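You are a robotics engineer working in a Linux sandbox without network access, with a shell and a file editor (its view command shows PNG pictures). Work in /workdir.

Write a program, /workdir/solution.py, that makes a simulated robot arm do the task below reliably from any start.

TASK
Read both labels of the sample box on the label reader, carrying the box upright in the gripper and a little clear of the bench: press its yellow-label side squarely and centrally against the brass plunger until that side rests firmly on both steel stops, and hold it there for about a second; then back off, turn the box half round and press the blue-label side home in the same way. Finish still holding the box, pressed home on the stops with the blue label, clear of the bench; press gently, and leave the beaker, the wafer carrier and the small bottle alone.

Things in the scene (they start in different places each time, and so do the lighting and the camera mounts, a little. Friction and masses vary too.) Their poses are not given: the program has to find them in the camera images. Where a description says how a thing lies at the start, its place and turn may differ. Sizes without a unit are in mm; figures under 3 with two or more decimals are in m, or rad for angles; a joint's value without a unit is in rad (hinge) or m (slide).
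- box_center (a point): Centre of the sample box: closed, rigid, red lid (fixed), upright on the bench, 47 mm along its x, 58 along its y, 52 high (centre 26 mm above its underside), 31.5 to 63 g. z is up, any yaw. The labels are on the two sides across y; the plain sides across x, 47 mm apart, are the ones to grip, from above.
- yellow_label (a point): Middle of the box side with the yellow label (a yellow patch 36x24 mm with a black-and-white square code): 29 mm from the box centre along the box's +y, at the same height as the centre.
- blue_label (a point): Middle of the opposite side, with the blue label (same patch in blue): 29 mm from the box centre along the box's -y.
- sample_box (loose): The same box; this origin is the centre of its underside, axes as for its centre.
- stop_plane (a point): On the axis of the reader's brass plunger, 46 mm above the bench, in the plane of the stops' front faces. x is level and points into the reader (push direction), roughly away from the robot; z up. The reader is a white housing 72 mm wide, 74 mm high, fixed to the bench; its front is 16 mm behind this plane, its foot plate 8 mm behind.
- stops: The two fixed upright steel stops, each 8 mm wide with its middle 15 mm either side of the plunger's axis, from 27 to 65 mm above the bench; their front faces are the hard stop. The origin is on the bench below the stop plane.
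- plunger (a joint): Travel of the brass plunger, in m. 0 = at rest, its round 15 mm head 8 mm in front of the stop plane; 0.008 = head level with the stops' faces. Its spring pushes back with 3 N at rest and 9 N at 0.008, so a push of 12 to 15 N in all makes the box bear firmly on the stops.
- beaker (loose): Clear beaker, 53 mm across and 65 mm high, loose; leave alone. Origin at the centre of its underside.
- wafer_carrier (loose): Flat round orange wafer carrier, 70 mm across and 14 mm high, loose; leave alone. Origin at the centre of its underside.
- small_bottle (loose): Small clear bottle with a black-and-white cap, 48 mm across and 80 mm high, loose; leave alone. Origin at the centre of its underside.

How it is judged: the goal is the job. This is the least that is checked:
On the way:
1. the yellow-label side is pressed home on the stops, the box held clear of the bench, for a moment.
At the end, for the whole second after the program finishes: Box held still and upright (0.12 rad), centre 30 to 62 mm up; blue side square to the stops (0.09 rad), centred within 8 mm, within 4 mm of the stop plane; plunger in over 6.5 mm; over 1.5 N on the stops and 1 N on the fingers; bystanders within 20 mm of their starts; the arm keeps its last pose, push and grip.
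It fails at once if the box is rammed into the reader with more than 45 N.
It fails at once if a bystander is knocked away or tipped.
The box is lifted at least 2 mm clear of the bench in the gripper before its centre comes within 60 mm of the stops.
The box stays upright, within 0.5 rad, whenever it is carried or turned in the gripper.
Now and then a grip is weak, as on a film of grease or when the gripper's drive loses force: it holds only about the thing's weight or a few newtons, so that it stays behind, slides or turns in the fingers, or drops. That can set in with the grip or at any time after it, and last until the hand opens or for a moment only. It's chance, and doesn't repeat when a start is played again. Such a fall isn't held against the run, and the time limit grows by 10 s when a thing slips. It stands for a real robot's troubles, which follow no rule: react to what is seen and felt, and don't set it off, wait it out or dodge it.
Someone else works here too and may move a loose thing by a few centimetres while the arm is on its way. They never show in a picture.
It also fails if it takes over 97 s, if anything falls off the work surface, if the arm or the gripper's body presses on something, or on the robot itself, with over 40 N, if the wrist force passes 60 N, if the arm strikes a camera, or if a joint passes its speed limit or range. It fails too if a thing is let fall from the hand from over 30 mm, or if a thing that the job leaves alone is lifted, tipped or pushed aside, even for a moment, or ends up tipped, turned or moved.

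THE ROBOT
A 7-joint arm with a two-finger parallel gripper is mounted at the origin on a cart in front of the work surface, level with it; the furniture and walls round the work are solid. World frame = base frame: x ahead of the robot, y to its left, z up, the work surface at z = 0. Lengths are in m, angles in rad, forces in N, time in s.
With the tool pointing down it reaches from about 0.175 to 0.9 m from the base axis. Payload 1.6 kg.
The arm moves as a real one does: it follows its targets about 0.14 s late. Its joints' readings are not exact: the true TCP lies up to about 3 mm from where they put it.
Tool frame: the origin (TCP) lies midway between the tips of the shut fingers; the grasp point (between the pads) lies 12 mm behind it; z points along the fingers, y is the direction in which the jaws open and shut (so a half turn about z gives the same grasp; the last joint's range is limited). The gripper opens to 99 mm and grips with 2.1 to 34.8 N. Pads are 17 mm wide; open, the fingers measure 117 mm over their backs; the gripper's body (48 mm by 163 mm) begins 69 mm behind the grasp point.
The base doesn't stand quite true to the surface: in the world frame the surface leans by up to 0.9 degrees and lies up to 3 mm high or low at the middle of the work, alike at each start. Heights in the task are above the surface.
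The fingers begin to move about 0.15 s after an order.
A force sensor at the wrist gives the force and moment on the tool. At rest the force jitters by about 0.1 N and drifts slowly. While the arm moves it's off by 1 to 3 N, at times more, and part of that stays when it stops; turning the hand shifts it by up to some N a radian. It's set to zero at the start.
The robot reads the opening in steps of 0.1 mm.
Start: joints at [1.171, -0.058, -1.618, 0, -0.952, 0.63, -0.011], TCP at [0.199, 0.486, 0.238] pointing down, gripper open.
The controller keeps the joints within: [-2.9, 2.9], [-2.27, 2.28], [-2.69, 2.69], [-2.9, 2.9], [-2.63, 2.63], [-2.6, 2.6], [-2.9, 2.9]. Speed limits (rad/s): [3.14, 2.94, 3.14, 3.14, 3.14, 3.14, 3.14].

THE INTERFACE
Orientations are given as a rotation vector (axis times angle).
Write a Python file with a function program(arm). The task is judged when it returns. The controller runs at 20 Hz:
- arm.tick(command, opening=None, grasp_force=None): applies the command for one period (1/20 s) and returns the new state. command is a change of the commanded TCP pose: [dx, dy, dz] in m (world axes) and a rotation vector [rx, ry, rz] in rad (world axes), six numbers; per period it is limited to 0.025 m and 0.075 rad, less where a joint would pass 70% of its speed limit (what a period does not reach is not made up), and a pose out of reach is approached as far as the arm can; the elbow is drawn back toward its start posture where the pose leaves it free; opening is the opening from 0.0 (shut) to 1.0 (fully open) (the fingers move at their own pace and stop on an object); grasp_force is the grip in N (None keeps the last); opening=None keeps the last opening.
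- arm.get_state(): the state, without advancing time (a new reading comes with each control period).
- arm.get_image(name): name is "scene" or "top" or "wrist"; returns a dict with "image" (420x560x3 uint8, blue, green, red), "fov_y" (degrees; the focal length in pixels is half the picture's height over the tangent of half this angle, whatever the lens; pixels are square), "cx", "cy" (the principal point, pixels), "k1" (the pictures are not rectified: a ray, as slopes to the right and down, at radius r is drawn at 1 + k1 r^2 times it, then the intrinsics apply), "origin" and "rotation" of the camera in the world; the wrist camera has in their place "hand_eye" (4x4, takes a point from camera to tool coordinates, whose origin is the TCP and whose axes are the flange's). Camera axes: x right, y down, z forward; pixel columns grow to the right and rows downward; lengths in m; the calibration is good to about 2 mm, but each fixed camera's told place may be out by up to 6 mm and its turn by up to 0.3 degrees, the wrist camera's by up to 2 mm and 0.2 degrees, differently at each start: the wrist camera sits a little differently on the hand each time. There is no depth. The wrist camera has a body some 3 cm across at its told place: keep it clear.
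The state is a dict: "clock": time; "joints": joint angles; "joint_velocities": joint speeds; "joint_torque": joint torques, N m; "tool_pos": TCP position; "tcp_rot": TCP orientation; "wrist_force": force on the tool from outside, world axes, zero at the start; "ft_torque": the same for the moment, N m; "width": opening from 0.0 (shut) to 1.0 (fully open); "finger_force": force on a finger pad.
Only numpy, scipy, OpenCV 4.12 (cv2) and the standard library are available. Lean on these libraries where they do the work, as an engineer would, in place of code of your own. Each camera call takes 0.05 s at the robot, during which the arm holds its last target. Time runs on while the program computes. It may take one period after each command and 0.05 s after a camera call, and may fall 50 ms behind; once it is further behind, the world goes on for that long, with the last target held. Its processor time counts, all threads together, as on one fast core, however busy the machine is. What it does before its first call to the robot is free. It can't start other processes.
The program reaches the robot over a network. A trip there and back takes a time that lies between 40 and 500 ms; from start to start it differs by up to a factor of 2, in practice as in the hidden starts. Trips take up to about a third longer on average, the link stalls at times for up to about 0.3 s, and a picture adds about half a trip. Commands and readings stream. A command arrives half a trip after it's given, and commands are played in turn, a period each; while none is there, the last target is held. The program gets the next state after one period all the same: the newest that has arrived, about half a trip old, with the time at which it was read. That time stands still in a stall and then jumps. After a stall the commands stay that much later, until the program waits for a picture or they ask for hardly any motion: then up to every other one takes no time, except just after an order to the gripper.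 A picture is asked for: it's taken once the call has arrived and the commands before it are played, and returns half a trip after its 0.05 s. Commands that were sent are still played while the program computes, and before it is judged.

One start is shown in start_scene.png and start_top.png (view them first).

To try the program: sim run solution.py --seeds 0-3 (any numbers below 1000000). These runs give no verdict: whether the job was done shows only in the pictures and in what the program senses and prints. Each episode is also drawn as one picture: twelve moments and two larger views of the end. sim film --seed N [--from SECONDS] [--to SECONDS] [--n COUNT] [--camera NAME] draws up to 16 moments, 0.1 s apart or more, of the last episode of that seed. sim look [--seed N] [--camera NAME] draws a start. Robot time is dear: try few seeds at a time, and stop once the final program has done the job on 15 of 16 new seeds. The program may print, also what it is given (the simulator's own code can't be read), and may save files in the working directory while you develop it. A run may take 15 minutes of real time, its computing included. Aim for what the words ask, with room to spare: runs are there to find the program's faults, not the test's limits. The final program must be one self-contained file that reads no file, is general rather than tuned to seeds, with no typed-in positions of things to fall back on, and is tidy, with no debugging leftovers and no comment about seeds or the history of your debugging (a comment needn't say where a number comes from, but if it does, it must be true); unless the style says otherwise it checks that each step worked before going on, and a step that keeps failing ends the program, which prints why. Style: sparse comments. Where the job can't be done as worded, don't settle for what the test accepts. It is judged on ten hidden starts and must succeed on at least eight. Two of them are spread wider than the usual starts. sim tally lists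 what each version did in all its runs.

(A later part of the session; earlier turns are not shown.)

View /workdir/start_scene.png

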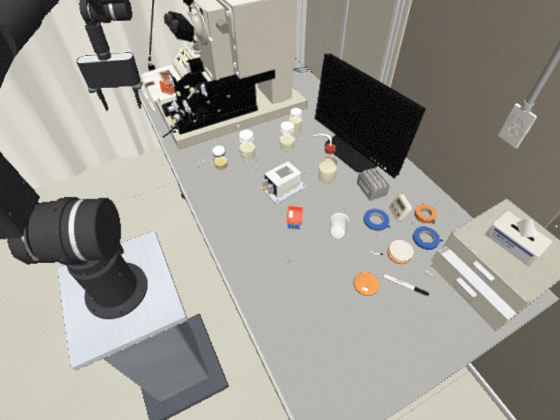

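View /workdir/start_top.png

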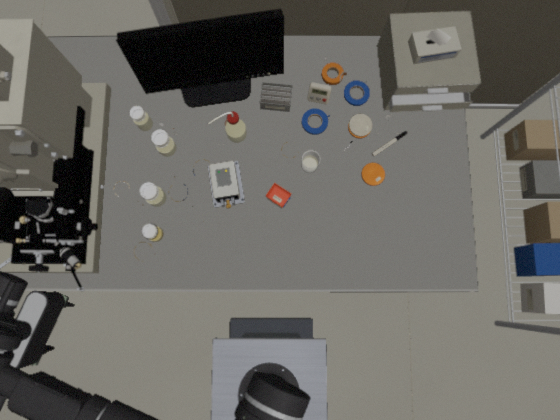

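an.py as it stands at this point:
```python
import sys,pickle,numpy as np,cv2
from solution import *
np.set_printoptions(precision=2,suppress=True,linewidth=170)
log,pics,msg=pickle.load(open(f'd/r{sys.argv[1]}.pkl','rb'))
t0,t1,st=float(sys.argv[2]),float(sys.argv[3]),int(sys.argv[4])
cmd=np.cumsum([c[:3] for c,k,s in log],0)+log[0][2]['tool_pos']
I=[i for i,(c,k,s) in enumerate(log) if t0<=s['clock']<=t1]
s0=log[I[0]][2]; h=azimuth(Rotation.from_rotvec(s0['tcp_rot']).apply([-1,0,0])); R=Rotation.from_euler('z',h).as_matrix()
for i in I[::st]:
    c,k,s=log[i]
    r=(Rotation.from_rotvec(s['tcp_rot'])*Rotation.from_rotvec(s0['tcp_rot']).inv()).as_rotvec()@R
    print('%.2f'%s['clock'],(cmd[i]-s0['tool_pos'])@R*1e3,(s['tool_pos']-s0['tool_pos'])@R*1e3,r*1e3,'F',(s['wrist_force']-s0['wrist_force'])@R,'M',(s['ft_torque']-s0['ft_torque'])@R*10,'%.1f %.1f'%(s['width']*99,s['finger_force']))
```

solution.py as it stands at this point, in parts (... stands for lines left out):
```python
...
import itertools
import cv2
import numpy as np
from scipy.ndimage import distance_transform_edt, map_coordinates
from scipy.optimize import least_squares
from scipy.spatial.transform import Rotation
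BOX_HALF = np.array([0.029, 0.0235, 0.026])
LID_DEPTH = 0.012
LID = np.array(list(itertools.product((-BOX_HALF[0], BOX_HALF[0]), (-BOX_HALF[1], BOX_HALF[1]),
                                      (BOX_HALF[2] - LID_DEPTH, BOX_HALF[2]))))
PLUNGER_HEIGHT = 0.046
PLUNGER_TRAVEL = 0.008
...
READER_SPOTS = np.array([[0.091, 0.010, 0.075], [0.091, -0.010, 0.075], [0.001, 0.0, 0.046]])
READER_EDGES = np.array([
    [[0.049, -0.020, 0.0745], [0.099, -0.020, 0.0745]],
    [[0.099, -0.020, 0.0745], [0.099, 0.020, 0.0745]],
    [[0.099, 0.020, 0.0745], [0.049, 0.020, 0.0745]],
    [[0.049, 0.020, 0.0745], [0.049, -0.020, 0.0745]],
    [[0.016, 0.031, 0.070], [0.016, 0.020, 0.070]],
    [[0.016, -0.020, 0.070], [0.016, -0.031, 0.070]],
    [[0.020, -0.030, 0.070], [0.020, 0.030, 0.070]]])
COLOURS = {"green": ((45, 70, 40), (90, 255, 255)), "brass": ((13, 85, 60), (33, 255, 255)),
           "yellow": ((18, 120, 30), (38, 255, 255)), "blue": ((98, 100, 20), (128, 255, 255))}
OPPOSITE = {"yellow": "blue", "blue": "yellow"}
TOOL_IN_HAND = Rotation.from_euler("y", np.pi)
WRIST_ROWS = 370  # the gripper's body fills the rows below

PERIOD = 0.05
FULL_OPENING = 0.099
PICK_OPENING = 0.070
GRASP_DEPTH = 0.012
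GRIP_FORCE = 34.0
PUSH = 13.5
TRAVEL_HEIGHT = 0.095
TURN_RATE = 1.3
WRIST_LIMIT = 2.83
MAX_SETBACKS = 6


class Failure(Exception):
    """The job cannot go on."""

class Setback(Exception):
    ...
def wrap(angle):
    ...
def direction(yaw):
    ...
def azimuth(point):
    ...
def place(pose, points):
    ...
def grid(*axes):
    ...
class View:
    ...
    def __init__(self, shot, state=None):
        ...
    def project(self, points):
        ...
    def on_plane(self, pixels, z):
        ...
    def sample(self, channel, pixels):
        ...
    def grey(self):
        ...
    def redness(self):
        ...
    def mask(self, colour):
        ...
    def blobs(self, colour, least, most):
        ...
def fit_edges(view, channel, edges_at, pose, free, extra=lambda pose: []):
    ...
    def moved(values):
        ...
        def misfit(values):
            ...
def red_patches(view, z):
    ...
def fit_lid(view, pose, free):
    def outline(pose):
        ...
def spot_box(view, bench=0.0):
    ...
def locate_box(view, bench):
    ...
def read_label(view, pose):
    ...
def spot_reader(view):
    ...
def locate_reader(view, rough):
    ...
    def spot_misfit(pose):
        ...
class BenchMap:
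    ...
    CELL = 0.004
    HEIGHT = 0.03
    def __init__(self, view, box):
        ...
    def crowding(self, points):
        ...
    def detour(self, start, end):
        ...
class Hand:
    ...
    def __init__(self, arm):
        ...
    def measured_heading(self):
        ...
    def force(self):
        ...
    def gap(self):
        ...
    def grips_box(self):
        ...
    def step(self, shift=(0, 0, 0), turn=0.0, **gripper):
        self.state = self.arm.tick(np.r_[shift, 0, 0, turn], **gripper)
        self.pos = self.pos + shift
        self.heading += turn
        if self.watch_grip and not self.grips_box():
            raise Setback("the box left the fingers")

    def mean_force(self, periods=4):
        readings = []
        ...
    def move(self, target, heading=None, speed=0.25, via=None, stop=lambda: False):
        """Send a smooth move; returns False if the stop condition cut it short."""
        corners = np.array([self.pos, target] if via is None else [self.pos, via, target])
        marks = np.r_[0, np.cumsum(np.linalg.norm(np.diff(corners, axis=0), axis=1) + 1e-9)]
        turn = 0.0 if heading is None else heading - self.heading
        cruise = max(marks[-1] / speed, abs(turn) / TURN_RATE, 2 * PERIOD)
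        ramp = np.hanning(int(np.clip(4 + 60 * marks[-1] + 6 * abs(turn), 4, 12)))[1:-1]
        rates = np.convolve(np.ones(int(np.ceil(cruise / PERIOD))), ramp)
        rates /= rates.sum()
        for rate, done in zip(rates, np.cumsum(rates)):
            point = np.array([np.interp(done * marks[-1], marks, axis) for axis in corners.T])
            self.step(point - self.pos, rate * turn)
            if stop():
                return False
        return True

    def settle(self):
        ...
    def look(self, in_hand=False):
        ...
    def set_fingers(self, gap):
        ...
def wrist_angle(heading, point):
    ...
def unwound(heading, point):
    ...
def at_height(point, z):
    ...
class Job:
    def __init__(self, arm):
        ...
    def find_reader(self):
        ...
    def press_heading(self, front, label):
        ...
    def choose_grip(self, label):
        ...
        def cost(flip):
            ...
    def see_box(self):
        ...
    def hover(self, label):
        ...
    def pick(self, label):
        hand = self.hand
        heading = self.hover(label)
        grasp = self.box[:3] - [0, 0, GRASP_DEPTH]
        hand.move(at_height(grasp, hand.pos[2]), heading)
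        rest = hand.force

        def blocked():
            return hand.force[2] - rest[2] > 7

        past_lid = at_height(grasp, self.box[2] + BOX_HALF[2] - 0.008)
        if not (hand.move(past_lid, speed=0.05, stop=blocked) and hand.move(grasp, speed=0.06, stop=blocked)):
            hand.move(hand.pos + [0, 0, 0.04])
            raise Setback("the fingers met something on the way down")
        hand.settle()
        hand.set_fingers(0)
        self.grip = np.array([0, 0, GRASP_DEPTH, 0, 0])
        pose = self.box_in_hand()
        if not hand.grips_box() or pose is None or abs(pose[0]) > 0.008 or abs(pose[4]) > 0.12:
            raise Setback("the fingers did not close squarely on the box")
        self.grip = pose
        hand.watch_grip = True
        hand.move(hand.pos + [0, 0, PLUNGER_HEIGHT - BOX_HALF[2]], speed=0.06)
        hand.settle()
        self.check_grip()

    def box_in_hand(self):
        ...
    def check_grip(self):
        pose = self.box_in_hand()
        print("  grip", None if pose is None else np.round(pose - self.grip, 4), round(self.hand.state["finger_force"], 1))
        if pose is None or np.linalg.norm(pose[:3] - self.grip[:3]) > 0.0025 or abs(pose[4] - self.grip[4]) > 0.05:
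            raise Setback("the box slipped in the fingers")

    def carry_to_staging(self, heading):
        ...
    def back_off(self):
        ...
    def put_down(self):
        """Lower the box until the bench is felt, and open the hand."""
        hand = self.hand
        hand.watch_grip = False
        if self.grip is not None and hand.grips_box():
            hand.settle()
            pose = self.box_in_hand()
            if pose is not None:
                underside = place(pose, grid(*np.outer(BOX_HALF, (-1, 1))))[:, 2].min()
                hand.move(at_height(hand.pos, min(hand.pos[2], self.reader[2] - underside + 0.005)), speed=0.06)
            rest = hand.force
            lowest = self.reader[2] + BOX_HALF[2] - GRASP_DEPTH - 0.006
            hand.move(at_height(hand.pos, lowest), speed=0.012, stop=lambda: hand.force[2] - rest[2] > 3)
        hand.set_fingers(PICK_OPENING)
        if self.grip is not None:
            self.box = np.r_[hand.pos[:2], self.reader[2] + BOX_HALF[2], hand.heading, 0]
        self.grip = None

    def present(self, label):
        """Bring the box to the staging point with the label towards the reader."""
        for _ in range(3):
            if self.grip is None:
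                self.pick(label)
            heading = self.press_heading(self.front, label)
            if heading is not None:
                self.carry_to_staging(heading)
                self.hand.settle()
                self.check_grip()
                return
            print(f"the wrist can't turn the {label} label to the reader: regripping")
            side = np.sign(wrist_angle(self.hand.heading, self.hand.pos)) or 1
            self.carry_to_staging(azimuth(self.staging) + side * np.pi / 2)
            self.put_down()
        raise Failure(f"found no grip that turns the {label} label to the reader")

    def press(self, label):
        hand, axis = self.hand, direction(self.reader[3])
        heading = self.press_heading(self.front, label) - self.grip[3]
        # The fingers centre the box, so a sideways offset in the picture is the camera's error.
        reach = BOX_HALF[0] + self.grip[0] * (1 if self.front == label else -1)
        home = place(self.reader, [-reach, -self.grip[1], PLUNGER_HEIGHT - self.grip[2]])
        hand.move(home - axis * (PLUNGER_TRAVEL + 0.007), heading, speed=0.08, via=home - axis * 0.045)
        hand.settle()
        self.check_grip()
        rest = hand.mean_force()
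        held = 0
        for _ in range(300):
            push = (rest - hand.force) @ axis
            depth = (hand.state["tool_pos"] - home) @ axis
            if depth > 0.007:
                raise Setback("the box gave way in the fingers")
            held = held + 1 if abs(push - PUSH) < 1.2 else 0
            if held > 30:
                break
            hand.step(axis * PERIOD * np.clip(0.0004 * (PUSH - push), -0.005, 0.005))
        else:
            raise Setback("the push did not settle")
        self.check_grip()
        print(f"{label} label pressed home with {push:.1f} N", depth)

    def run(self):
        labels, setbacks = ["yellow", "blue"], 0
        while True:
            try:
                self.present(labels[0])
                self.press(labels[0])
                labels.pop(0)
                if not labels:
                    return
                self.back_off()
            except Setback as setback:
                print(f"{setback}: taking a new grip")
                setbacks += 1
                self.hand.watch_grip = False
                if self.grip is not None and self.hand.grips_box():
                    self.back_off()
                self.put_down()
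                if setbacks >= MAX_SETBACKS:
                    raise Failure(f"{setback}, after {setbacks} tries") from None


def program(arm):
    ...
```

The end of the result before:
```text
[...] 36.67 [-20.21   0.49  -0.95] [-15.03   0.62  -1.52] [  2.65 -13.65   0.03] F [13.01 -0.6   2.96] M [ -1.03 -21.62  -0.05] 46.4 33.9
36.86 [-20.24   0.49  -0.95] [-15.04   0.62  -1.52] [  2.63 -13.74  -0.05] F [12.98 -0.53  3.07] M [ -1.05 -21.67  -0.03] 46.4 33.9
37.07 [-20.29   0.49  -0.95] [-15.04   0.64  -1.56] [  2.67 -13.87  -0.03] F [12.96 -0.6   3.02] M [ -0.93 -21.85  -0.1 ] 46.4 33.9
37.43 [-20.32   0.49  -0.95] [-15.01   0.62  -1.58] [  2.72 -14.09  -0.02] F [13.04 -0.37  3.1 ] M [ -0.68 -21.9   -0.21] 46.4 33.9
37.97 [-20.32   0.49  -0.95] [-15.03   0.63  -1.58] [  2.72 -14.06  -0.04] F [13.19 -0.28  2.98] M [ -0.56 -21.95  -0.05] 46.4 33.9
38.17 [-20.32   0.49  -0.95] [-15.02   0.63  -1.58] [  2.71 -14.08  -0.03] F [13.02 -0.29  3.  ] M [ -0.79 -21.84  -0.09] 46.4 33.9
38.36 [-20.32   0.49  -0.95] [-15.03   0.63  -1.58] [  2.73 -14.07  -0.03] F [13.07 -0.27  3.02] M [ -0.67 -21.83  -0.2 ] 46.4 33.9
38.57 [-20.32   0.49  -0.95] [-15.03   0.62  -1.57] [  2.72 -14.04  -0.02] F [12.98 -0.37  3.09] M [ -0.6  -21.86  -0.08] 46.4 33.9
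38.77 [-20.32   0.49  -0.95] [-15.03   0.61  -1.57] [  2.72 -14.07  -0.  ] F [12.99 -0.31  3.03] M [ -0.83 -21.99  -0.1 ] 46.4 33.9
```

```bash
cd /workdir; python3 - <<'E'
s=open('solution.py').read()
def rep(a,b):
    global s
    assert s.count(a)==1,a
    s=s.replace(a,b)
rep('PICK_OPENING = 0.070','PICK_OPENING = 0.068')
rep('''        if self.watch_grip and not self.grips_box():
            raise Setback("the box left the fingers")
''','''        if self.watch_grip and not self.grips_box():
            raise Setback("the box left the fingers")
        if self.watch_grip and self.state["finger_force"] < GRIP_FORCE / 2:
            raise Setback("the grip lost its force")
''')
rep('''        turn = 0.0 if heading is None else heading - self.heading
''','''        start = self.heading
        turn = 0.0 if heading is None else heading - start
''')
rep('''        rates /= rates.sum()
        for rate, done in zip(rates, np.cumsum(rates)):
''','''        for done in np.cumsum(rates) / rates.sum():
''')
rep('''            self.step(point - self.pos, rate * turn)
''','''            allowed = azimuth(point) + np.array([-1, 1]) * (WRIST_LIMIT + 0.03)
            self.step(point - self.pos, np.clip(start + done * turn, *allowed) - self.heading)
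''')
a=s.index('        rest = hand.mean_force()\n'); b=s.index('    def run(self)')
s=s[:a]+'''        rest = hand.mean_force()
        held, peak, next_check, depth_firm = 0, 0.0, -0.005, None
        for _ in range(240):
            push = (rest - hand.force) @ axis
            depth = (hand.state["tool_pos"] - home) @ axis
            peak = max(peak, push)
            if depth > next_check or push < peak - 2:
                self.check_grip()
                peak, next_check = push, depth + 0.003
            if depth > 0.008:
                raise Setback("no stop was felt")
            if depth_firm is None and push > PUSH - 3:
                depth_firm = depth
            held = held + 1 if abs(push - PUSH) < 1.2 else 0
            if held > HOLD_TIME / PERIOD:
                break
            hand.step(axis * PERIOD * np.clip(PUSH_GAIN * (PUSH - push), -0.007, 0.007))
        else:
            raise Setback("the push did not settle")
        # On the spring alone, the last 3 N would have moved the box another 4 mm.
        if depth - depth_firm > 0.002 or depth < -0.007:
            raise Setback("the box is not on the stops")
        self.check_grip()
        if abs((rest - hand.mean_force(2)) @ axis - PUSH) > 2:
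            raise Setback("the push did not hold")
        print(f"{label} label pressed home with {push:.1f} N")
        print("   ", np.round([depth, depth - depth_firm], 4), np.round(self.grip, 4), np.round(self.reader, 4), hand.state["joints"][6].round(2))  # DEV

'''+s[b:]
rep('PUSH = 13.5\n','PUSH = 13.5\nPUSH_GAIN = 0.0007  # m/s per newton missing\nHOLD_TIME = 1.1\n')
rep('''        print("  grip", None if pose is None else np.round(pose - self.grip, 4), round(self.hand.state["finger_force"], 1))
''','''        if pose is None or abs(pose - self.grip)[:3].max() > 0.0008 or abs(pose - self.grip)[4] > 0.02: print("  grip", None if pose is None else np.round(pose - self.grip, 4), round(self.hand.state["finger_force"], 1))  # DEV
''')
rep("> 0.0025 or abs(pose[4]","> 0.002 or abs(pose[4]")
a=s.index('        if self.grip is not None and hand.grips_box():\n'); b=s.index('        hand.set_fingers(PICK_OPENING)')
s=s[:a]+'''        if self.grip is not None and hand.grips_box():
            self.back_off()
            hand.settle()
            pose, rest = self.box_in_hand(), hand.force

            def landed():
                return hand.force[2] - rest[2] > 3.5

            if pose is not None:
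                underside = place(pose, grid(*np.outer(BOX_HALF, (-1, 1))))[:, 2].min()
                hand.move(at_height(hand.pos, min(hand.pos[2], self.reader[2] - underside + 0.005)), speed=0.05)
            lowest = self.reader[2] + BOX_HALF[2] - self.grip[2] - 0.006
            if not hand.move(at_height(hand.pos, lowest), speed=0.010, stop=landed):
                hand.move(at_height(hand.pos, hand.state["tool_pos"][2]))
'''+s[b:]
rep('''                self.hand.watch_grip = False
                if self.grip is not None and self.hand.grips_box():
                    self.back_off()
''','')
rep('''            self.carry_to_staging(azimuth(self.staging) + side * np.pi / 2)
''','''            self.carry_to_staging(azimuth(self.staging) + side * np.pi / 2)
''')
open('solution.py','w').write(s)
E
cat solution.py rec.py > dev.py; sim run dev.py --seeds 1-4
```

```text
seed 1: ran (48.12 s)
  peaks (forces smoothed over 0.04 s; joint_speed as a share of its limit): {'wrist_N': 16.12, 'joint_speed': 0.41}
  printed:
    21.1 yellow label pressed home with 13.3 N
    21.1     [-0.0019  0.    ] [0.0002 0.0006 0.0107 0.0017 0.0118] [ 5.215e-01  1.067e-01 -3.000e-04  3.092e-01  0.000e+00] -0.12
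    22.1 the wrist can't turn the blue label to the reader: regripping
    45.4 blue label pressed home with 13.2 N
    45.4     [-0.0014 -0.    ] [-0.0002  0.0005  0.0088  0.0031  0.0169] [ 5.215e-01  1.067e-01 -3.000e-04  3.092e-01  0.000e+00] -0.12
    log 99693
seed 2: ran (36.27 s)
  peaks (forces smoothed over 0.04 s; joint_speed as a share of its limit): {'wrist_N': 13.92, 'joint_speed': 0.41}; upsets: ['sample_box was moved 19 mm at 4.6 s']
  printed:
    21.7 yellow label pressed home with 13.4 N
    21.7     [ 0.001 -0.   ] [-0.0012 -0.0009  0.0082  0.0019  0.0104] [ 0.4817  0.175  -0.0013 -0.2923  0.    ] -2.48
    33.6 blue label pressed home with 13.4 N
    33.6     [-0.0013 -0.    ] [-0.0012 -0.0009  0.0082  0.0019  0.0104] [ 0.4817  0.175  -0.0013 -0.2923  0.    ] 0.66
    log 63418
seed 3: ran (50.91 s)
  peaks (forces smoothed over 0.04 s; joint_speed as a share of its limit): {'wrist_N': 16.26, 'joint_speed': 0.42}; upsets: ['sample_box was moved 25 mm at 2.8 s']
  printed:
    24.5 yellow label pressed home with 13.3 N
    24.5     [-0.0015 -0.0001] [ 0.0012 -0.0011  0.0099  0.0001 -0.0002] [0.524  0.136  0.0006 0.0519 0.    ] 0.2
    25.4 the wrist can't turn the blue label to the reader: regripping
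    48.2 blue label pressed home with 13.2 N
    48.2     [-0.0015 -0.0001] [-0.0013 -0.001   0.0081 -0.0004  0.0233] [0.524  0.136  0.0006 0.0519 0.    ] 0.2
    log 15744
seed 4: ran (35.87 s)
  peaks (forces smoothed over 0.04 s; joint_speed as a share of its limit): {'wrist_N': 13.66, 'joint_speed': 0.41}
  printed:
    21.7 yellow label pressed home with 13.5 N
    21.7     [-0.0018 -0.    ] [-0.0002 -0.0006  0.0099 -0.0009 -0.0006] [ 0.6096  0.1117 -0.0018 -0.2966  0.    ] 0.49
    33.1 blue label pressed home with 13.2 N
    33.1     [-0.0022 -0.    ] [-0.0002 -0.0006  0.0099 -0.0009 -0.0006] [ 0.6096  0.1117 -0.0018 -0.2966  0.    ] -2.65
    log 18416
seed 1 drawn, picture: /workdir/pics/film_7_1.png
seed 2 drawn, picture: /workdir/pics/film_7_2.png
seed 3 drawn, picture: /workdir/pics/film_7_3.png
seed 4 drawn, picture: /workdir/pics/film_7_4.png
4 run
```

View /workdir/pics/film_7_1.png

```bash
cd /workdir; python3 an.py 99693 22 40 4 | cut -c1-150; cat > sheet.py <<'E'
import sys,pickle,numpy as np,cv2
log,pics,msg=pickle.load(open(f'd/r{sys.argv[1]}.pkl','rb'))
ims=[]
for n,im,i in pics:
    a=cv2.resize(im['image'],None,fx=.6,fy=.6,interpolation=cv2.INTER_AREA); cv2.putText(a,'%.1f'%log[min(i,len(log)-1)][2]['clock'],(5,20),0,.6,(0,255,255),2); ims.append(a)
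while len(ims)%6: ims.append(ims[0]*0)
cv2.imwrite('m.png',np.vstack([np.hstack(ims[i:i+6]) for i in range(0,len(ims),6)]))
E
python3 sheet.py 99693
```

View /workdir/m.png

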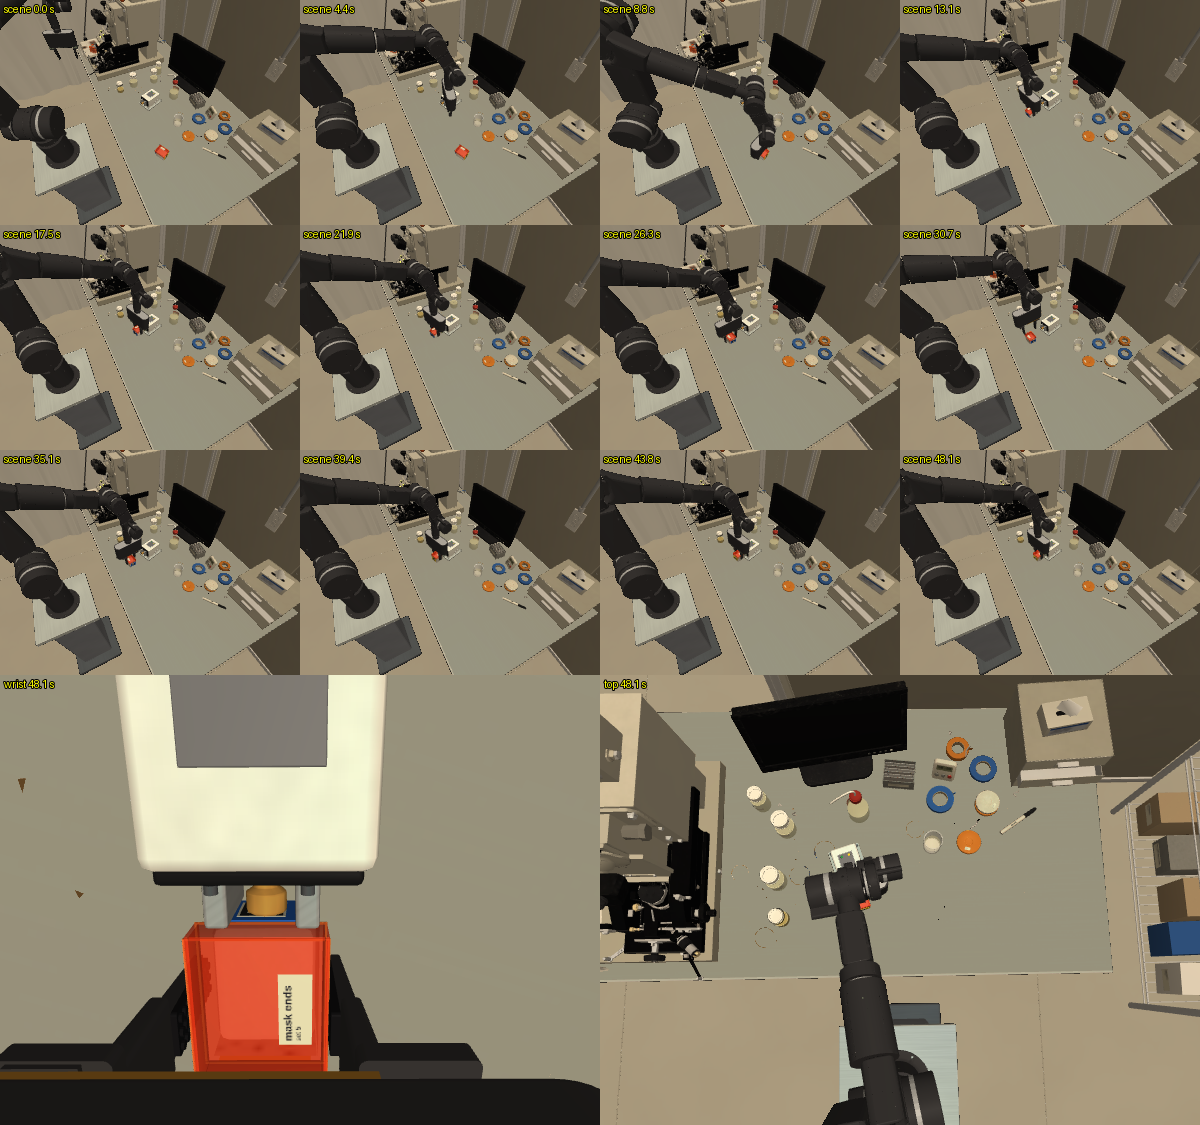

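```text
22.03 [-15.55  -0.32  -0.94] [0. 0. 0.] [0. 0. 0.] F [0. 0. 0.] M [0. 0. 0.] 46.4 34.0
22.23 [-16.05  -0.32  -0.94] [-13.09  -0.04   0.23] [ 0.07  0.52 -0.24] F [-0.03 -0.3   0.42] M [ 0.04  0.23 -0.07] 46.4 34.0
22.43 [-17.57  -0.26  -0.94] [-14.9   -0.11   0.08] [ 0.02  0.41 13.94] F [ 0.11 -0.39  0.24] M [ 0.02  0.01 -0.11] 46.4 34.0
22.63 [-20.12  -0.17  -0.94] [-16.84   0.02  -0.85] [  0.28   2.55 137.14] F [ 0.26 -0.9   0.66] M [ 0.01 -0.15 -0.21] 46.4 34.0
22.83 [-22.73  -0.08  -0.94] [-19.2    0.11  -0.77] [  0.13   2.43 362.22] F [ 2.09 -0.58  0.73] M [ 0.01 -0.23 -0.06] 46.4 34.0
23.02 [-25.34   0.01  -0.94] [-21.68   0.21  -0.73] [ -0.01   2.33 599.94] F [ 3.35 -0.95  0.16] M [-0.07 -0.11 -0.17] 46.4 34.0
23.23 [-27.95   0.11  -0.94] [-24.37   0.3   -0.71] [ -0.19   2.24 860.65] F [ 4.67 -0.78  0.49] M [ 0.03 -0.03 -0.21] 46.4 34.0
23.43 [-30.19   0.19  -0.94] [-27.     0.39  -0.72] [  -0.33    2.19 1110.8 ] F [6.06 0.46 0.31] M [ 0.05 -0.31 -0.13] 46.4 34.0
23.62 [-30.88   0.21  -0.94] [-29.25   0.48  -0.68] [  -0.48    2.09 1321.79] F [6.44 0.18 0.4 ] M [ 0.14 -0.23 -0.03] 46.4 34.0
23.83 [-30.89   0.21  -0.94] [-30.3    0.52  -0.64] [  -0.65    1.96 1424.67] F [7.31 0.74 0.39] M [ 0.02 -0.37  0.23] 46.4 34.0
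24.03 [-30.89   0.21  -0.94] [-30.48   0.51  -0.52] [  -0.92    1.73 1439.16] F [7.41 1.2  0.22] M [ 0.15 -0.38  0.09] 46.4 34.0
24.42 [-30.89   0.21  -2.16] [-30.63   0.52  -0.34] [  -1.04    1.63 1440.42] F [7.16 1.33 0.22] M [ 0.12 -0.33  0.17] 46.4 34.0
24.62 [-30.89   0.21 -11.99] [-30.57   0.51  -1.08] [  -1.28    1.44 1440.43] F [7.01 1.44 0.24] M [ 0.07 -0.31  0.11] 46.4 34.0
24.82 [-30.89   0.21 -16.41] [-30.77   0.55  -9.97] [  -0.81    1.81 1440.41] F [7.18 1.44 0.12] M [-0.02 -0.5   0.03] 46.4 34.0
25.02 [-30.89   0.21 -18.36] [-31.3    0.65 -15.99] [   0.72    3.04 1440.4 ] F [7.35 1.09 0.33] M [ 0.1  -0.27  0.15] 46.4 34.0
25.22 [-30.89   0.21 -20.32] [-30.37   0.52 -17.08] [  -1.51    1.14 1440.4 ] F [7.31 1.39 0.63] M [ 0.06 -0.39  0.16] 46.4 34.0
25.43 [-30.89   0.21 -22.28] [-30.54   0.55 -19.33] [  -1.15    1.41 1440.39] F [6.92 1.32 0.6 ] M [ 0.   -0.4   0.09] 46.4 34.0
25.62 [-30.89   0.21 -22.98] [-30.39   0.53 -20.76] [  -1.02    1.49 1440.36] F [ 6.06  1.91 13.21] M [-1.31  4.54 -0.09] 46.4 34.0
25.82 [-30.89   0.21 -20.65] [-29.9    0.41 -20.77] [  -1.71    1.   1440.32] F [ 5.26  0.37 12.94] M [-4.33  6.26 -0.05] 46.4 34.0
26.02 [-30.89   0.21 -20.65] [-30.09   0.44 -20.42] [  -1.96    0.67 1440.26] F [7.23 1.12 0.82] M [ 0.05 -0.31  0.07] 53.8 0.0
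26.23 [-30.89   0.21 -18.62] [-30.5    0.49 -20.31] [  -1.17    1.36 1440.24] F [7.14 1.17 0.77] M [ 0.1  -0.5   0.04] 67.8 0.0
26.43 [-30.89   0.21   4.61] [-31.66   0.66 -19.08] [   1.04    3.25 1440.24] F [7.02 1.03 0.3 ] M [ 0.05 -0.21  0.21] 68.0 0.0
26.62 [-30.89   0.21  33.49] [-31.41   0.61   0.04] [   0.95    3.18 1440.24] F [ 6.78  1.16 -0.15] M [ 0.11 -0.25  0.05] 68.0 0.0
26.80 [-30.89   0.21  56.71] [-29.67   0.38  26.55] [  -3.25   -0.42 1440.26] F [6.48 0.94 1.23] M [ 0.22 -0.47  0.09] 68.0 0.0
27.02 [-30.89   0.21  58.75] [-28.83   0.24  52.27] [  -5.44   -2.29 1440.24] F [7.48 1.26 1.97] M [ 0.12 -0.43  0.09] 68.0 0.0
27.23 [-30.89   0.21  58.75] [-31.09   0.58  57.16] [   0.32    2.66 1440.29] F [7.09 1.18 0.68] M [ 0.11 -0.32  0.14] 68.0 0.0
27.43 [-30.89   0.21  58.75] [-30.89   0.55  58.78] [  -0.07    2.31 1413.29] F [7.19 1.13 0.96] M [ 0.16 -0.39  0.12] 68.0 0.0
27.62 [-30.89   0.21  58.75] [-30.96   0.56  58.83] [   0.13    2.51 1274.87] F [6.68 0.72 1.32] M [ 0.23 -0.46  0.08] 68.0 0.0
27.82 [-30.89   0.21  58.75] [-30.99   0.56  58.82] [   0.24    2.74 1038.25] F [ 4.85 -0.29  1.24] M [ 0.06 -0.36 -0.09] 68.0 0.0
28.02 [-30.89   0.21  58.75] [-30.99   0.57  58.82] [  0.34   2.86 772.93] F [ 4.3  -0.38  0.78] M [-0.   -0.3  -0.08] 68.0 0.0
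28.23 [-30.89   0.21  58.75] [-30.97   0.57  58.83] [  0.39   2.92 516.6 ] F [ 3.19 -0.94  1.22] M [-0.05 -0.19 -0.25] 68.0 0.0
28.43 [-30.89   0.21  58.75] [-31.     0.56  58.82] [  0.47   3.03 260.14] F [ 0.97 -1.26  1.04] M [-0.05  0.02 -0.1 ] 68.0 0.0
28.62 [-30.89   0.21  58.75] [-31.01   0.57  58.81] [0.55 3.1  3.68] F [-0.62 -0.45  0.56] M [-0.06 -0.05  0.  ] 68.0 0.0
28.82 [-30.89   0.21  58.75] [-31.02   0.57  58.81] [   0.58    3.11 -252.75] F [-1.25  1.22  0.66] M [ 0.16 -0.16  0.14] 68.0 0.0
29.02 [-30.89   0.21  58.75] [-31.02   0.57  58.82] [   0.62    3.06 -509.24] F [-1.77  1.7   0.91] M [0.13 0.17 0.31] 68.0 0.0
29.23 [-30.89   0.21  58.75] [-31.03   0.58  58.8 ] [   0.66    3.04 -765.68] F [-3.41  3.9   0.24] M [0.17 0.21 0.45] 68.0 0.0
29.42 [-30.89   0.21  58.75] [-31.03   0.57  58.82] [    0.66     2.9  -1011.44] F [-2.43  4.8   0.88] M [ 0.25 -0.01  0.73] 68.0 0.0
29.62 [-30.89   0.21  58.75] [-31.04   0.58  58.81] [    0.66     2.77 -1278.56] F [-2.29  5.66  0.91] M [0.41 0.17 0.97] 68.0 0.0
29.82 [-30.89   0.21  58.75] [-31.05   0.56  58.82] [    0.61     2.57 -1522.64] F [-2.13  7.29  0.92] M [0.53 0.13 1.32] 68.0 0.0
30.02 [-30.89   0.21  58.75] [-31.05   0.58  58.81] [    0.63     2.47 -1663.85] F [-1.58  7.87  0.82] M [0.5  0.11 1.19] 68.0 0.0
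30.23 [-30.89   0.21  58.75] [-30.94   0.57  58.99] [    0.94     2.09 -1698.15] F [-1.5   8.2   0.72] M [0.32 0.14 1.15] 68.0 0.0
30.63 [-30.89   0.21  58.75] [-30.74   0.52  59.34] [    1.5      1.41 -1701.35] F [-1.35  8.27  0.78] M [0.41 0.06 1.32] 68.0 0.0
30.83 [-29.21   1.7   34.95] [-30.45   0.48  59.21] [    1.92     0.89 -1701.38] F [-1.96  8.08  1.36] M [0.55 0.36 1.27] 68.0 0.0
31.03 [-29.21   1.7   34.95] [-29.54   1.7   40.38] [    1.09     1.89 -1698.89] F [-1.91  8.22 -0.07] M [0.62 0.11 1.35] 68.0 0.0
31.23 [-29.21   1.7   34.95] [-30.01   2.16  34.46] [   -0.85     4.13 -1698.14] F [-1.74  8.26  1.15] M [0.55 0.08 1.28] 68.0 0.0
31.62 [-29.21   1.7   34.95] [-28.88   2.04  35.79] [    2.06     0.77 -1698.07] F [-1.82  7.88  1.02] M [0.47 0.1  1.47] 68.0 0.0
31.83 [-29.3    1.7   34.34] [-28.84   2.03  35.82] [    2.1      0.71 -1698.07] F [-1.87  8.09  1.09] M [0.55 0.21 1.41] 68.0 0.0
32.03 [-29.3    1.7   25.09] [-28.13   1.94  35.69] [    3.5     -0.91 -1697.68] F [-1.94  7.91  1.19] M [0.57 0.19 1.3 ] 68.0 0.0
32.23 [-29.3    1.7   15.23] [-28.47   1.98  27.58] [    2.83    -0.14 -1697.37] F [-2.07  7.89  1.16] M [0.45 0.01 1.12] 68.0 0.0
32.43 [-29.3    1.7    9.62] [-29.14   2.06  16.97] [    1.31     1.63 -1697.32] F [-1.79  8.62  0.77] M [0.55 0.07 1.28] 68.0 0.0
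32.63 [-29.3    1.7   -0.61] [-29.24   2.06  10.36] [    1.07     1.79 -1697.24] F [-1.85  8.04  1.05] M [0.6  0.12 1.38] 68.0 0.0
32.83 [-29.3    1.7  -11.52] [-28.6    1.97   2.29] [    2.53     0.06 -1697.2 ] F [-1.79  7.92  1.31] M [0.33 0.01 1.32] 68.0 0.0
33.02 [-29.3   1.7 -19.7] [-29.15   2.03  -8.7 ] [    1.32     1.44 -1697.22] F [-2.    8.48  1.36] M [0.62 0.25 1.41] 68.0 0.0
33.23 [-29.3   1.7 -19.7] [-29.65   2.11 -18.28] [    0.28     2.66 -1697.2 ] F [-1.86  7.97  1.18] M [0.51 0.13 1.4 ] 68.0 0.0
33.43 [-29.3   1.7 -19.7] [-29.12   2.02 -19.16] [    1.34     1.43 -1697.2 ] F [-1.81  8.08  1.12] M [ 0.47 -0.06  1.35] 68.0 0.0
33.63 [-29.3   1.7 -19.7] [-28.93   1.99 -19.  ] [    1.78     0.91 -1697.21] F [-1.92  7.91  1.09] M [0.52 0.11 1.39] 68.0 0.0
33.83 [-29.3   1.7 -19.7] [-28.87   2.   -18.99] [    1.91     0.78 -1697.18] F [-1.76  8.07  0.88] M [0.42 0.18 1.26] 46.4 34.0
34.23 [-29.3    1.7  -18.99] [-28.87   2.   -18.99] [    1.91     0.76 -1697.19] F [-1.75  8.07  1.26] M [0.48 0.12 1.34] 46.4 34.0
34.42 [-29.3    1.7   -8.27] [-28.95   2.01 -18.57] [    1.91     0.76 -1697.16] F [-1.51  7.91  0.  ] M [ 0.44 -0.22  1.3 ] 46.4 34.0
34.62 [-29.3   1.7   0.3] [-29.41   2.07 -10.24] [    1.18     1.6  -1697.16] F [-1.74  8.12  0.83] M [ 0.55 -0.07  1.19] 46.4 34.0
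34.82 [-29.3   1.7   0.3] [-28.14   1.89   0.13] [    3.62    -1.23 -1697.18] F [-1.64  7.9   0.62] M [0.53 0.12 1.31] 46.4 34.0
35.21 [-29.3   1.7   0.3] [-29.08   2.02   0.82] [    1.54     1.19 -1697.19] F [-1.81  8.16  0.51] M [0.62 0.08 1.39] 46.4 34.0
35.42 [-29.36   1.64   0.33] [-29.09   2.02   0.82] [    1.52     1.25 -1694.76] F [-1.66  8.34  0.6 ] M [0.5  0.04 1.37] 46.4 34.0
35.62 [-29.56   1.45   0.42] [-29.16   2.04   0.79] [    1.35     1.41 -1636.24] F [-1.9   7.51  0.47] M [0.51 0.05 1.18] 46.4 34.0
35.82 [-29.8    1.23   0.52] [-29.24   2.05   0.8 ] [    1.13     1.71 -1452.09] F [-2.09  6.65  0.36] M [0.42 0.24 1.3 ] 46.4 34.0
36.02 [-30.03   1.01   0.62] [-29.23   2.05   1.02] [    1.13     1.65 -1208.2 ] F [-3.23  5.28 -0.04] M [0.48 0.1  0.93] 46.4 34.0
36.22 [-30.27   0.79   0.72] [-29.2    1.88   1.32] [   1.1     1.35 -957.02] F [-2.94  4.4  -0.21] M [0.31 0.19 0.79] 46.4 34.0
36.42 [-30.5    0.57   0.83] [-29.43   1.67   1.45] [   0.9     1.44 -705.41] F [-2.41  1.65  0.13] M [0.26 0.22 0.54] 46.4 34.0
36.62 [-30.73   0.36   0.93] [-29.68   1.44   1.54] [   0.64    1.53 -453.71] F [-2.47  1.73  0.25] M [0.21 0.17 0.21] 46.4 34.0
36.82 [-30.87   0.23   0.99] [-29.9    1.22   1.64] [   0.41    1.58 -208.53] F [-1.75  0.55 -0.33] M [-0.09 -0.04  0.04] 46.4 34.0
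37.02 [-30.89   0.21   0.99] [-30.07   1.08   1.73] [  0.28   1.61 -44.27] F [-0.37 -0.28  0.75] M [ 0.05  0.05 -0.01] 46.4 34.0
37.22 [-30.89   0.21   0.99] [-30.27   0.91   1.66] [ 0.26  1.72 -2.09] F [-0.1  -0.3   0.23] M [-0.02 -0.    0.15] 46.4 34.0
37.42 [-30.89   0.21   0.99] [-30.51   0.64   1.64] [0.24 1.75 1.6 ] F [ 0.05 -0.06  0.36] M [ 0.01 -0.07 -0.05] 46.4 34.0
37.81 [-26.83   0.14   0.99] [-30.59   0.53   1.63] [0.25 1.73 1.64] F [ 0.09 -0.12  0.38] M [ 0.04  0.03 -0.05] 46.4 34.0
38.01 [-12.17  -0.11   0.99] [-28.14   0.22   1.76] [0.41 2.79 0.78] F [-0.74 -0.14  0.11] M [ 0.02  0.43 -0.03] 46.4 34.0
38.21 [ 2.81 -0.22  0.99] [-13.77  -0.13   1.67] [0.26 1.79 0.09] F [ 0.19 -0.23 -0.09] M [ 0.03  0.12 -0.05] 46.4 34.0
38.41 [17.78 -0.2   0.99] [0.79 0.02 1.15] [ 0.4   2.85 -0.23] F [-0.05  0.23  0.57] M [ 0.02 -0.   -0.05] 46.4 34.0
38.61 [25.27 -0.18  0.99] [15.33  0.1   1.57] [ 0.27  1.89 -0.87] F [-0.03 -0.35  0.23] M [ 0.11  0.06 -0.13] 46.4 34.0
38.81 [25.27 -0.18  0.99] [24.5   0.12  1.11] [ 0.35  2.47 -1.27] F [ 0.21 -0.3   0.65] M [ 0.07 -0.14 -0.2 ] 46.4 34.0
39.21 [25.27 -0.18  0.99] [25.47  0.12  1.8 ] [ 0.23  1.58 -1.49] F [-0.21  0.01  0.58] M [ 0.2   0.13 -0.06] 46.4 34.0
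39.41 [25.62 -0.18  0.99] [25.61  0.11  1.92] [ 0.19  1.34 -1.49] F [-0.27 -0.06  0.59] M [ 0.02  0.05 -0.14] 46.4 34.0
39.60 [27.02 -0.18  0.99] [25.87  0.12  1.89] [ 0.2   1.4  -1.47] F [-0.32 -0.2   0.54] M [ 0.05  0.09 -0.18] 46.4 34.0
39.81 [28.42 -0.18  0.99] [27.18  0.12  1.64] [ 0.21  1.48 -1.45] F [-0.17  0.09  0.51] M [-0.06 -0.   -0.09] 46.4 34.0
```

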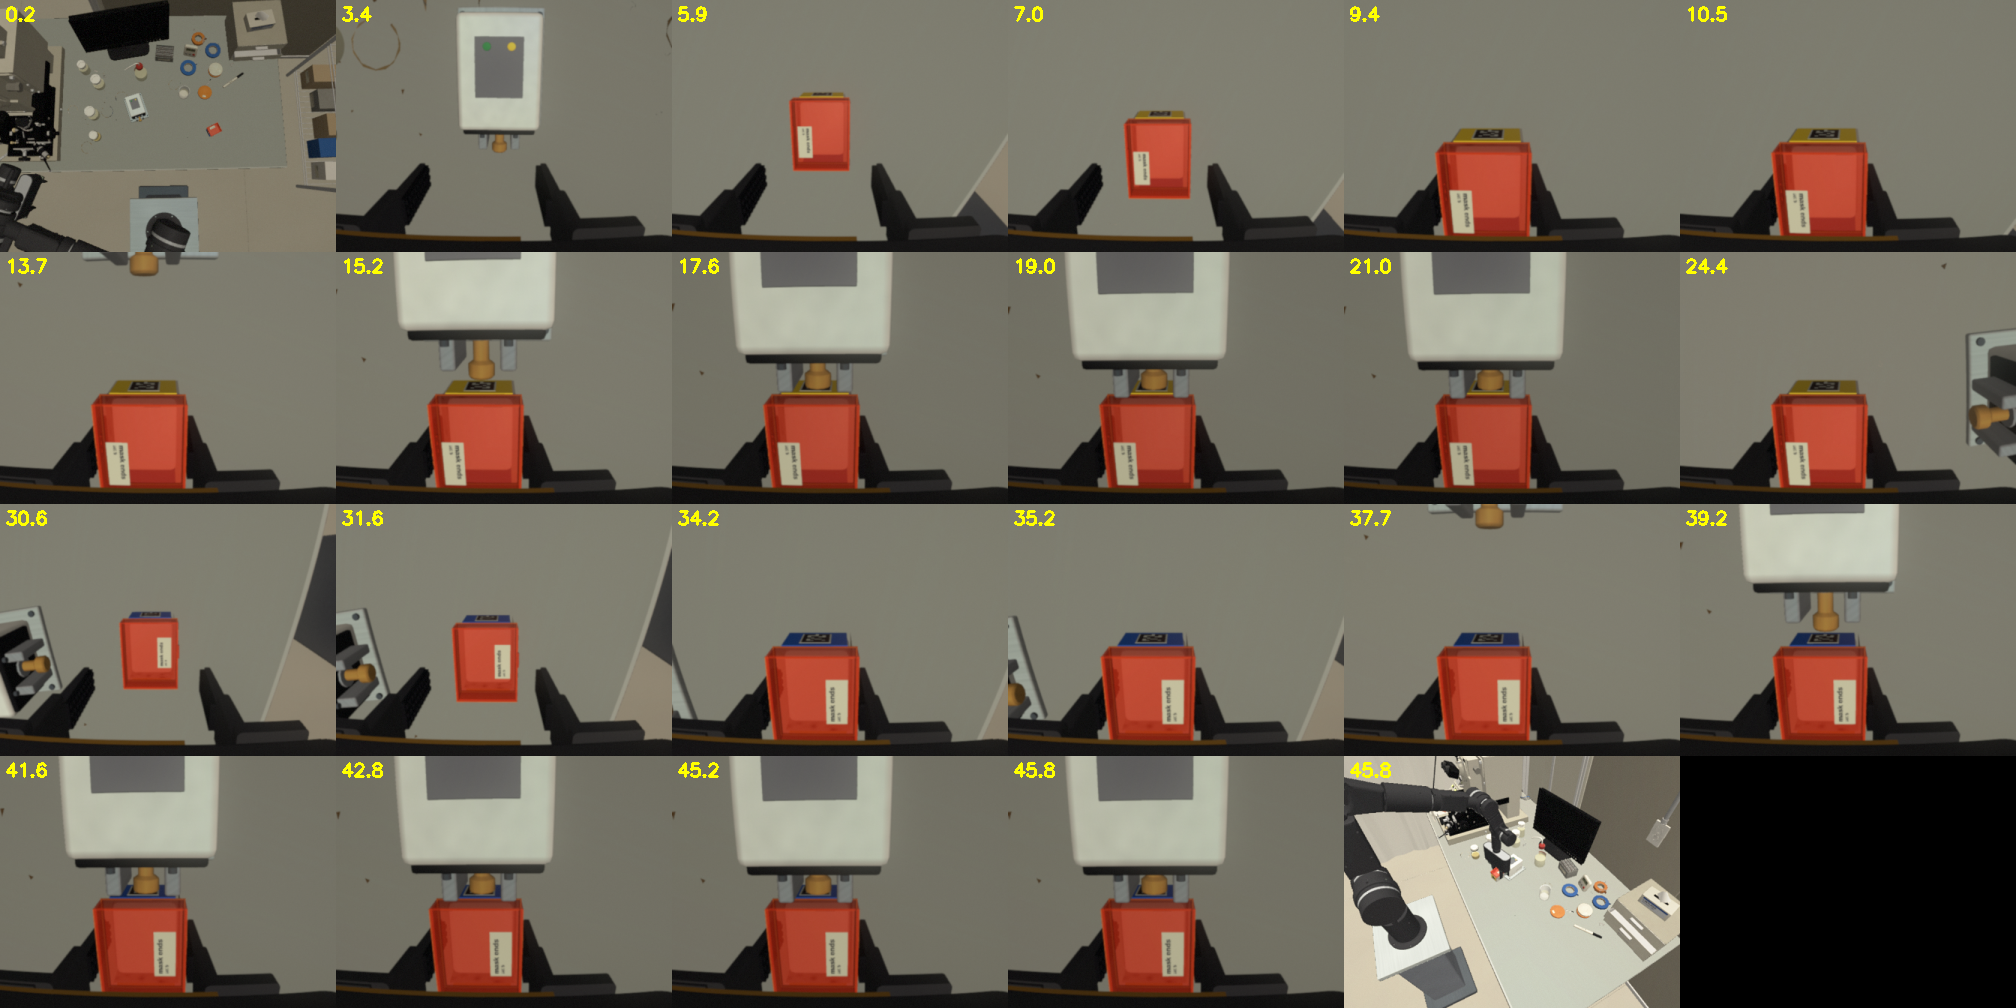

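```bash
cd /workdir; sed -i 's/hand.move(past_lid, speed=0.05/hand.move(past_lid, speed=0.025/; s/speed=0.010, stop=landed/speed=0.006, stop=landed/; s/self.reader\[2\] - underside + 0.005/self.reader[2] - underside + 0.004/' solution.py
cat > marg.py <<'E'
import sys,pickle,glob,numpy as np,cv2
import solution as S
from solution import *
np.set_printoptions(precision=3,suppress=True,linewidth=200)
for f in (sorted(glob.glob('d/r*.pkl')) if len(sys.argv)<2 else [f'd/r{a}.pkl' for a in sys.argv[1:]]):
    log,pics,msg=pickle.load(open(f,'rb')); sh=[]; lab=[]
    for k,(n,im,i) in enumerate(pics):
        if n!='wrist' or k<2: continue
        s=log[i][2]
        if s['width']<.5:
            sh.append(fit_lid(View(im),np.array([0,0,.01,0,0]),[0,1,2,3,4])[1])
        else:
            v=View(im,s); r=spot_box(v)
            if r is None: lab.append(None); continue
            p,share=fit_lid(v,r,[0,1,2,3]); h=azimuth(Rotation.from_rotvec(s['tcp_rot']).apply([-1,0,0])); p[3]=h+wrap(2*(p[3]-h))/2
            patch = grid([BOX_HALF[0]], np.r_[-0.016:-0.0105:0.001, 0.011:0.0165:0.001], np.linspace(-0.009, 0.009, 7)); px=v.project(place(p,patch))
            lab.append('%.2f z%.0f y%.2f b%.2f'%(share,p[2]*1e3,*[(v.sample(v.mask(c),px)>127).mean() for c in OPPOSITE]))
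    print(f,'inhand min %.2f'%min(sh),lab)
E
python3 marg.py; cat solution.py rec.py > dev.py; sim run dev.py --seeds 6-11
```

```text
d/r02085.pkl inhand min 0.82 ['0.98 z28 y1.00 b0.00', '0.98 z29 y1.00 b0.00']
d/r15744.pkl inhand min 0.82 ['0.82 z32 y0.00 b0.92', '0.96 z29 y1.00 b0.00', '0.96 z30 y1.00 b0.00', '1.00 z29 y0.00 b0.86', '0.80 z29 y0.00 b0.99']
d/r18416.pkl inhand min 0.85 ['0.98 z27 y1.00 b0.00', '0.98 z27 y1.00 b0.00']
d/r63418.pkl inhand min 0.82 ['1.00 z30 y0.00 b1.00', '0.80 z31 y0.00 b1.00']
d/r99693.pkl inhand min 0.85 ['0.98 z29 y0.92 b0.00', '0.98 z30 y1.00 b0.00', '0.88 z29 y0.00 b0.92', '0.80 z28 y0.00 b0.81']
seed 6: ran (54.35 s)
  peaks (forces smoothed over 0.04 s; joint_speed as a share of its limit): {'wrist_N': 13.43, 'joint_speed': 0.49}
  printed:
    25.9 yellow label pressed home with 13.2 N
    25.9     [-0.0019 -0.0001] [ 0.0007 -0.0016  0.0102  0.002   0.0057] [ 6.648e-01  6.000e-04  1.900e-03 -9.350e-02  0.000e+00] 0.09
    26.9 the wrist can't turn the blue label to the reader: regripping
    51.5 blue label pressed home with 13.0 N
    51.5     [-0.0014 -0.0001] [-0.0015 -0.0014  0.0076 -0.0008  0.0214] [ 6.648e-01  6.000e-04  1.900e-03 -9.350e-02  0.000e+00] 0.09
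    log 32191
seed 7: ran (36.28 s)
  peaks (forces smoothed over 0.04 s; joint_speed as a share of its limit): {'wrist_N': 13.62, 'joint_speed': 0.49}
  printed:
    21.2 yellow label pressed home with 13.4 N
    21.2     [-0.0017 -0.    ] [-0.0016 -0.0001  0.0073  0.0014  0.0141] [ 0.4667  0.0926  0.0012 -0.1974  0.    ] -2.74
    33.4 blue label pressed home with 13.3 N
    33.4     [-0.0015 -0.    ] [-0.0016 -0.0001  0.0073  0.0014  0.0141] [ 0.4667  0.0926  0.0012 -0.1974  0.    ] 0.4
    log 06766
seed 8: ran (49.78 s)
  peaks (forces smoothed over 0.04 s; joint_speed as a share of its limit): {'wrist_N': 19.06, 'joint_speed': 0.42}; upsets: ['sample_box was moved 16 mm at 4.8 s']
  printed:
    21.4 yellow label pressed home with 13.4 N
    21.4     [-0.0023 -0.0001] [-0.0001  0.0001  0.0106 -0.0012  0.0031] [0.4936 0.0913 0.0015 0.1941 0.    ] -0.03
    22.3 the wrist can't turn the blue label to the reader: regripping
    47.0 blue label pressed home with 13.3 N
    47.0     [-0.0016 -0.0001] [ 0.0002 -0.0001  0.0088  0.0015  0.0051] [0.4936 0.0913 0.0015 0.1941 0.    ] -0.02
    log 55526
seed 9: ran (36.18 s)
  peaks (forces smoothed over 0.04 s; joint_speed as a share of its limit): {'wrist_N': 13.74, 'joint_speed': 0.41}; upsets: ['sample_box was moved 22 mm at 3.0 s']
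  printed:
    19.4 yellow label pressed home with 13.4 N
    19.4     [-0.0026 -0.0001] [ 0.0001 -0.0016  0.0099  0.0004  0.0045] [0.6045 0.0797 0.0009 0.1906 0.    ] -0.07
    20.3 the wrist can't turn the blue label to the reader: regripping
    33.5 stopped: could not line the hand up with the box and its label
    log 21610
seed 10: ran (38.49 s)
  peaks (forces smoothed over 0.04 s; joint_speed as a share of its limit): {'wrist_N': 13.9, 'joint_speed': 0.41}
  printed:
    23.5 yellow label pressed home with 13.4 N
    23.5     [-0.0003 -0.0001] [-0.0002  0.0004  0.0089  0.0016  0.0031] [ 0.6097  0.0705 -0.001  -0.2501  0.    ] -2.77
    35.7 blue label pressed home with 13.4 N
    35.7     [-0.0012 -0.    ] [-0.0002  0.0004  0.0089  0.0016  0.0031] [ 0.6097  0.0705 -0.001  -0.2501  0.    ] 0.37
    log 92960
seed 11: ran (39.2 s)
  peaks (forces smoothed over 0.04 s; joint_speed as a share of its limit): {'wrist_N': 13.76, 'joint_speed': 0.41}
  printed:
    24.2 yellow label pressed home with 13.5 N
    24.2     [ 0.0009 -0.0001] [ 0.0002 -0.0014  0.0083  0.0016 -0.0019] [ 0.6302  0.0203 -0.0011 -0.3352  0.    ] -2.77
    36.4 blue label pressed home with 13.5 N
    36.4     [-0.0007 -0.0001] [ 0.0002 -0.0014  0.0083  0.0016 -0.0019] [ 0.6302  0.0203 -0.0011 -0.3352  0.    ] 0.38
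    log 74895
seed 6 drawn, picture: /workdir/pics/film_13_6.png
seed 7 drawn, picture: /workdir/pics/film_13_7.png
seed 8 drawn, picture: /workdir/pics/film_13_8.png
seed 9 drawn, picture: /workdir/pics/film_13_9.png
seed 10 drawn, picture: /workdir/pics/film_13_10.png
seed 11 drawn, picture: /workdir/pics/film_13_11.png
6 run
```

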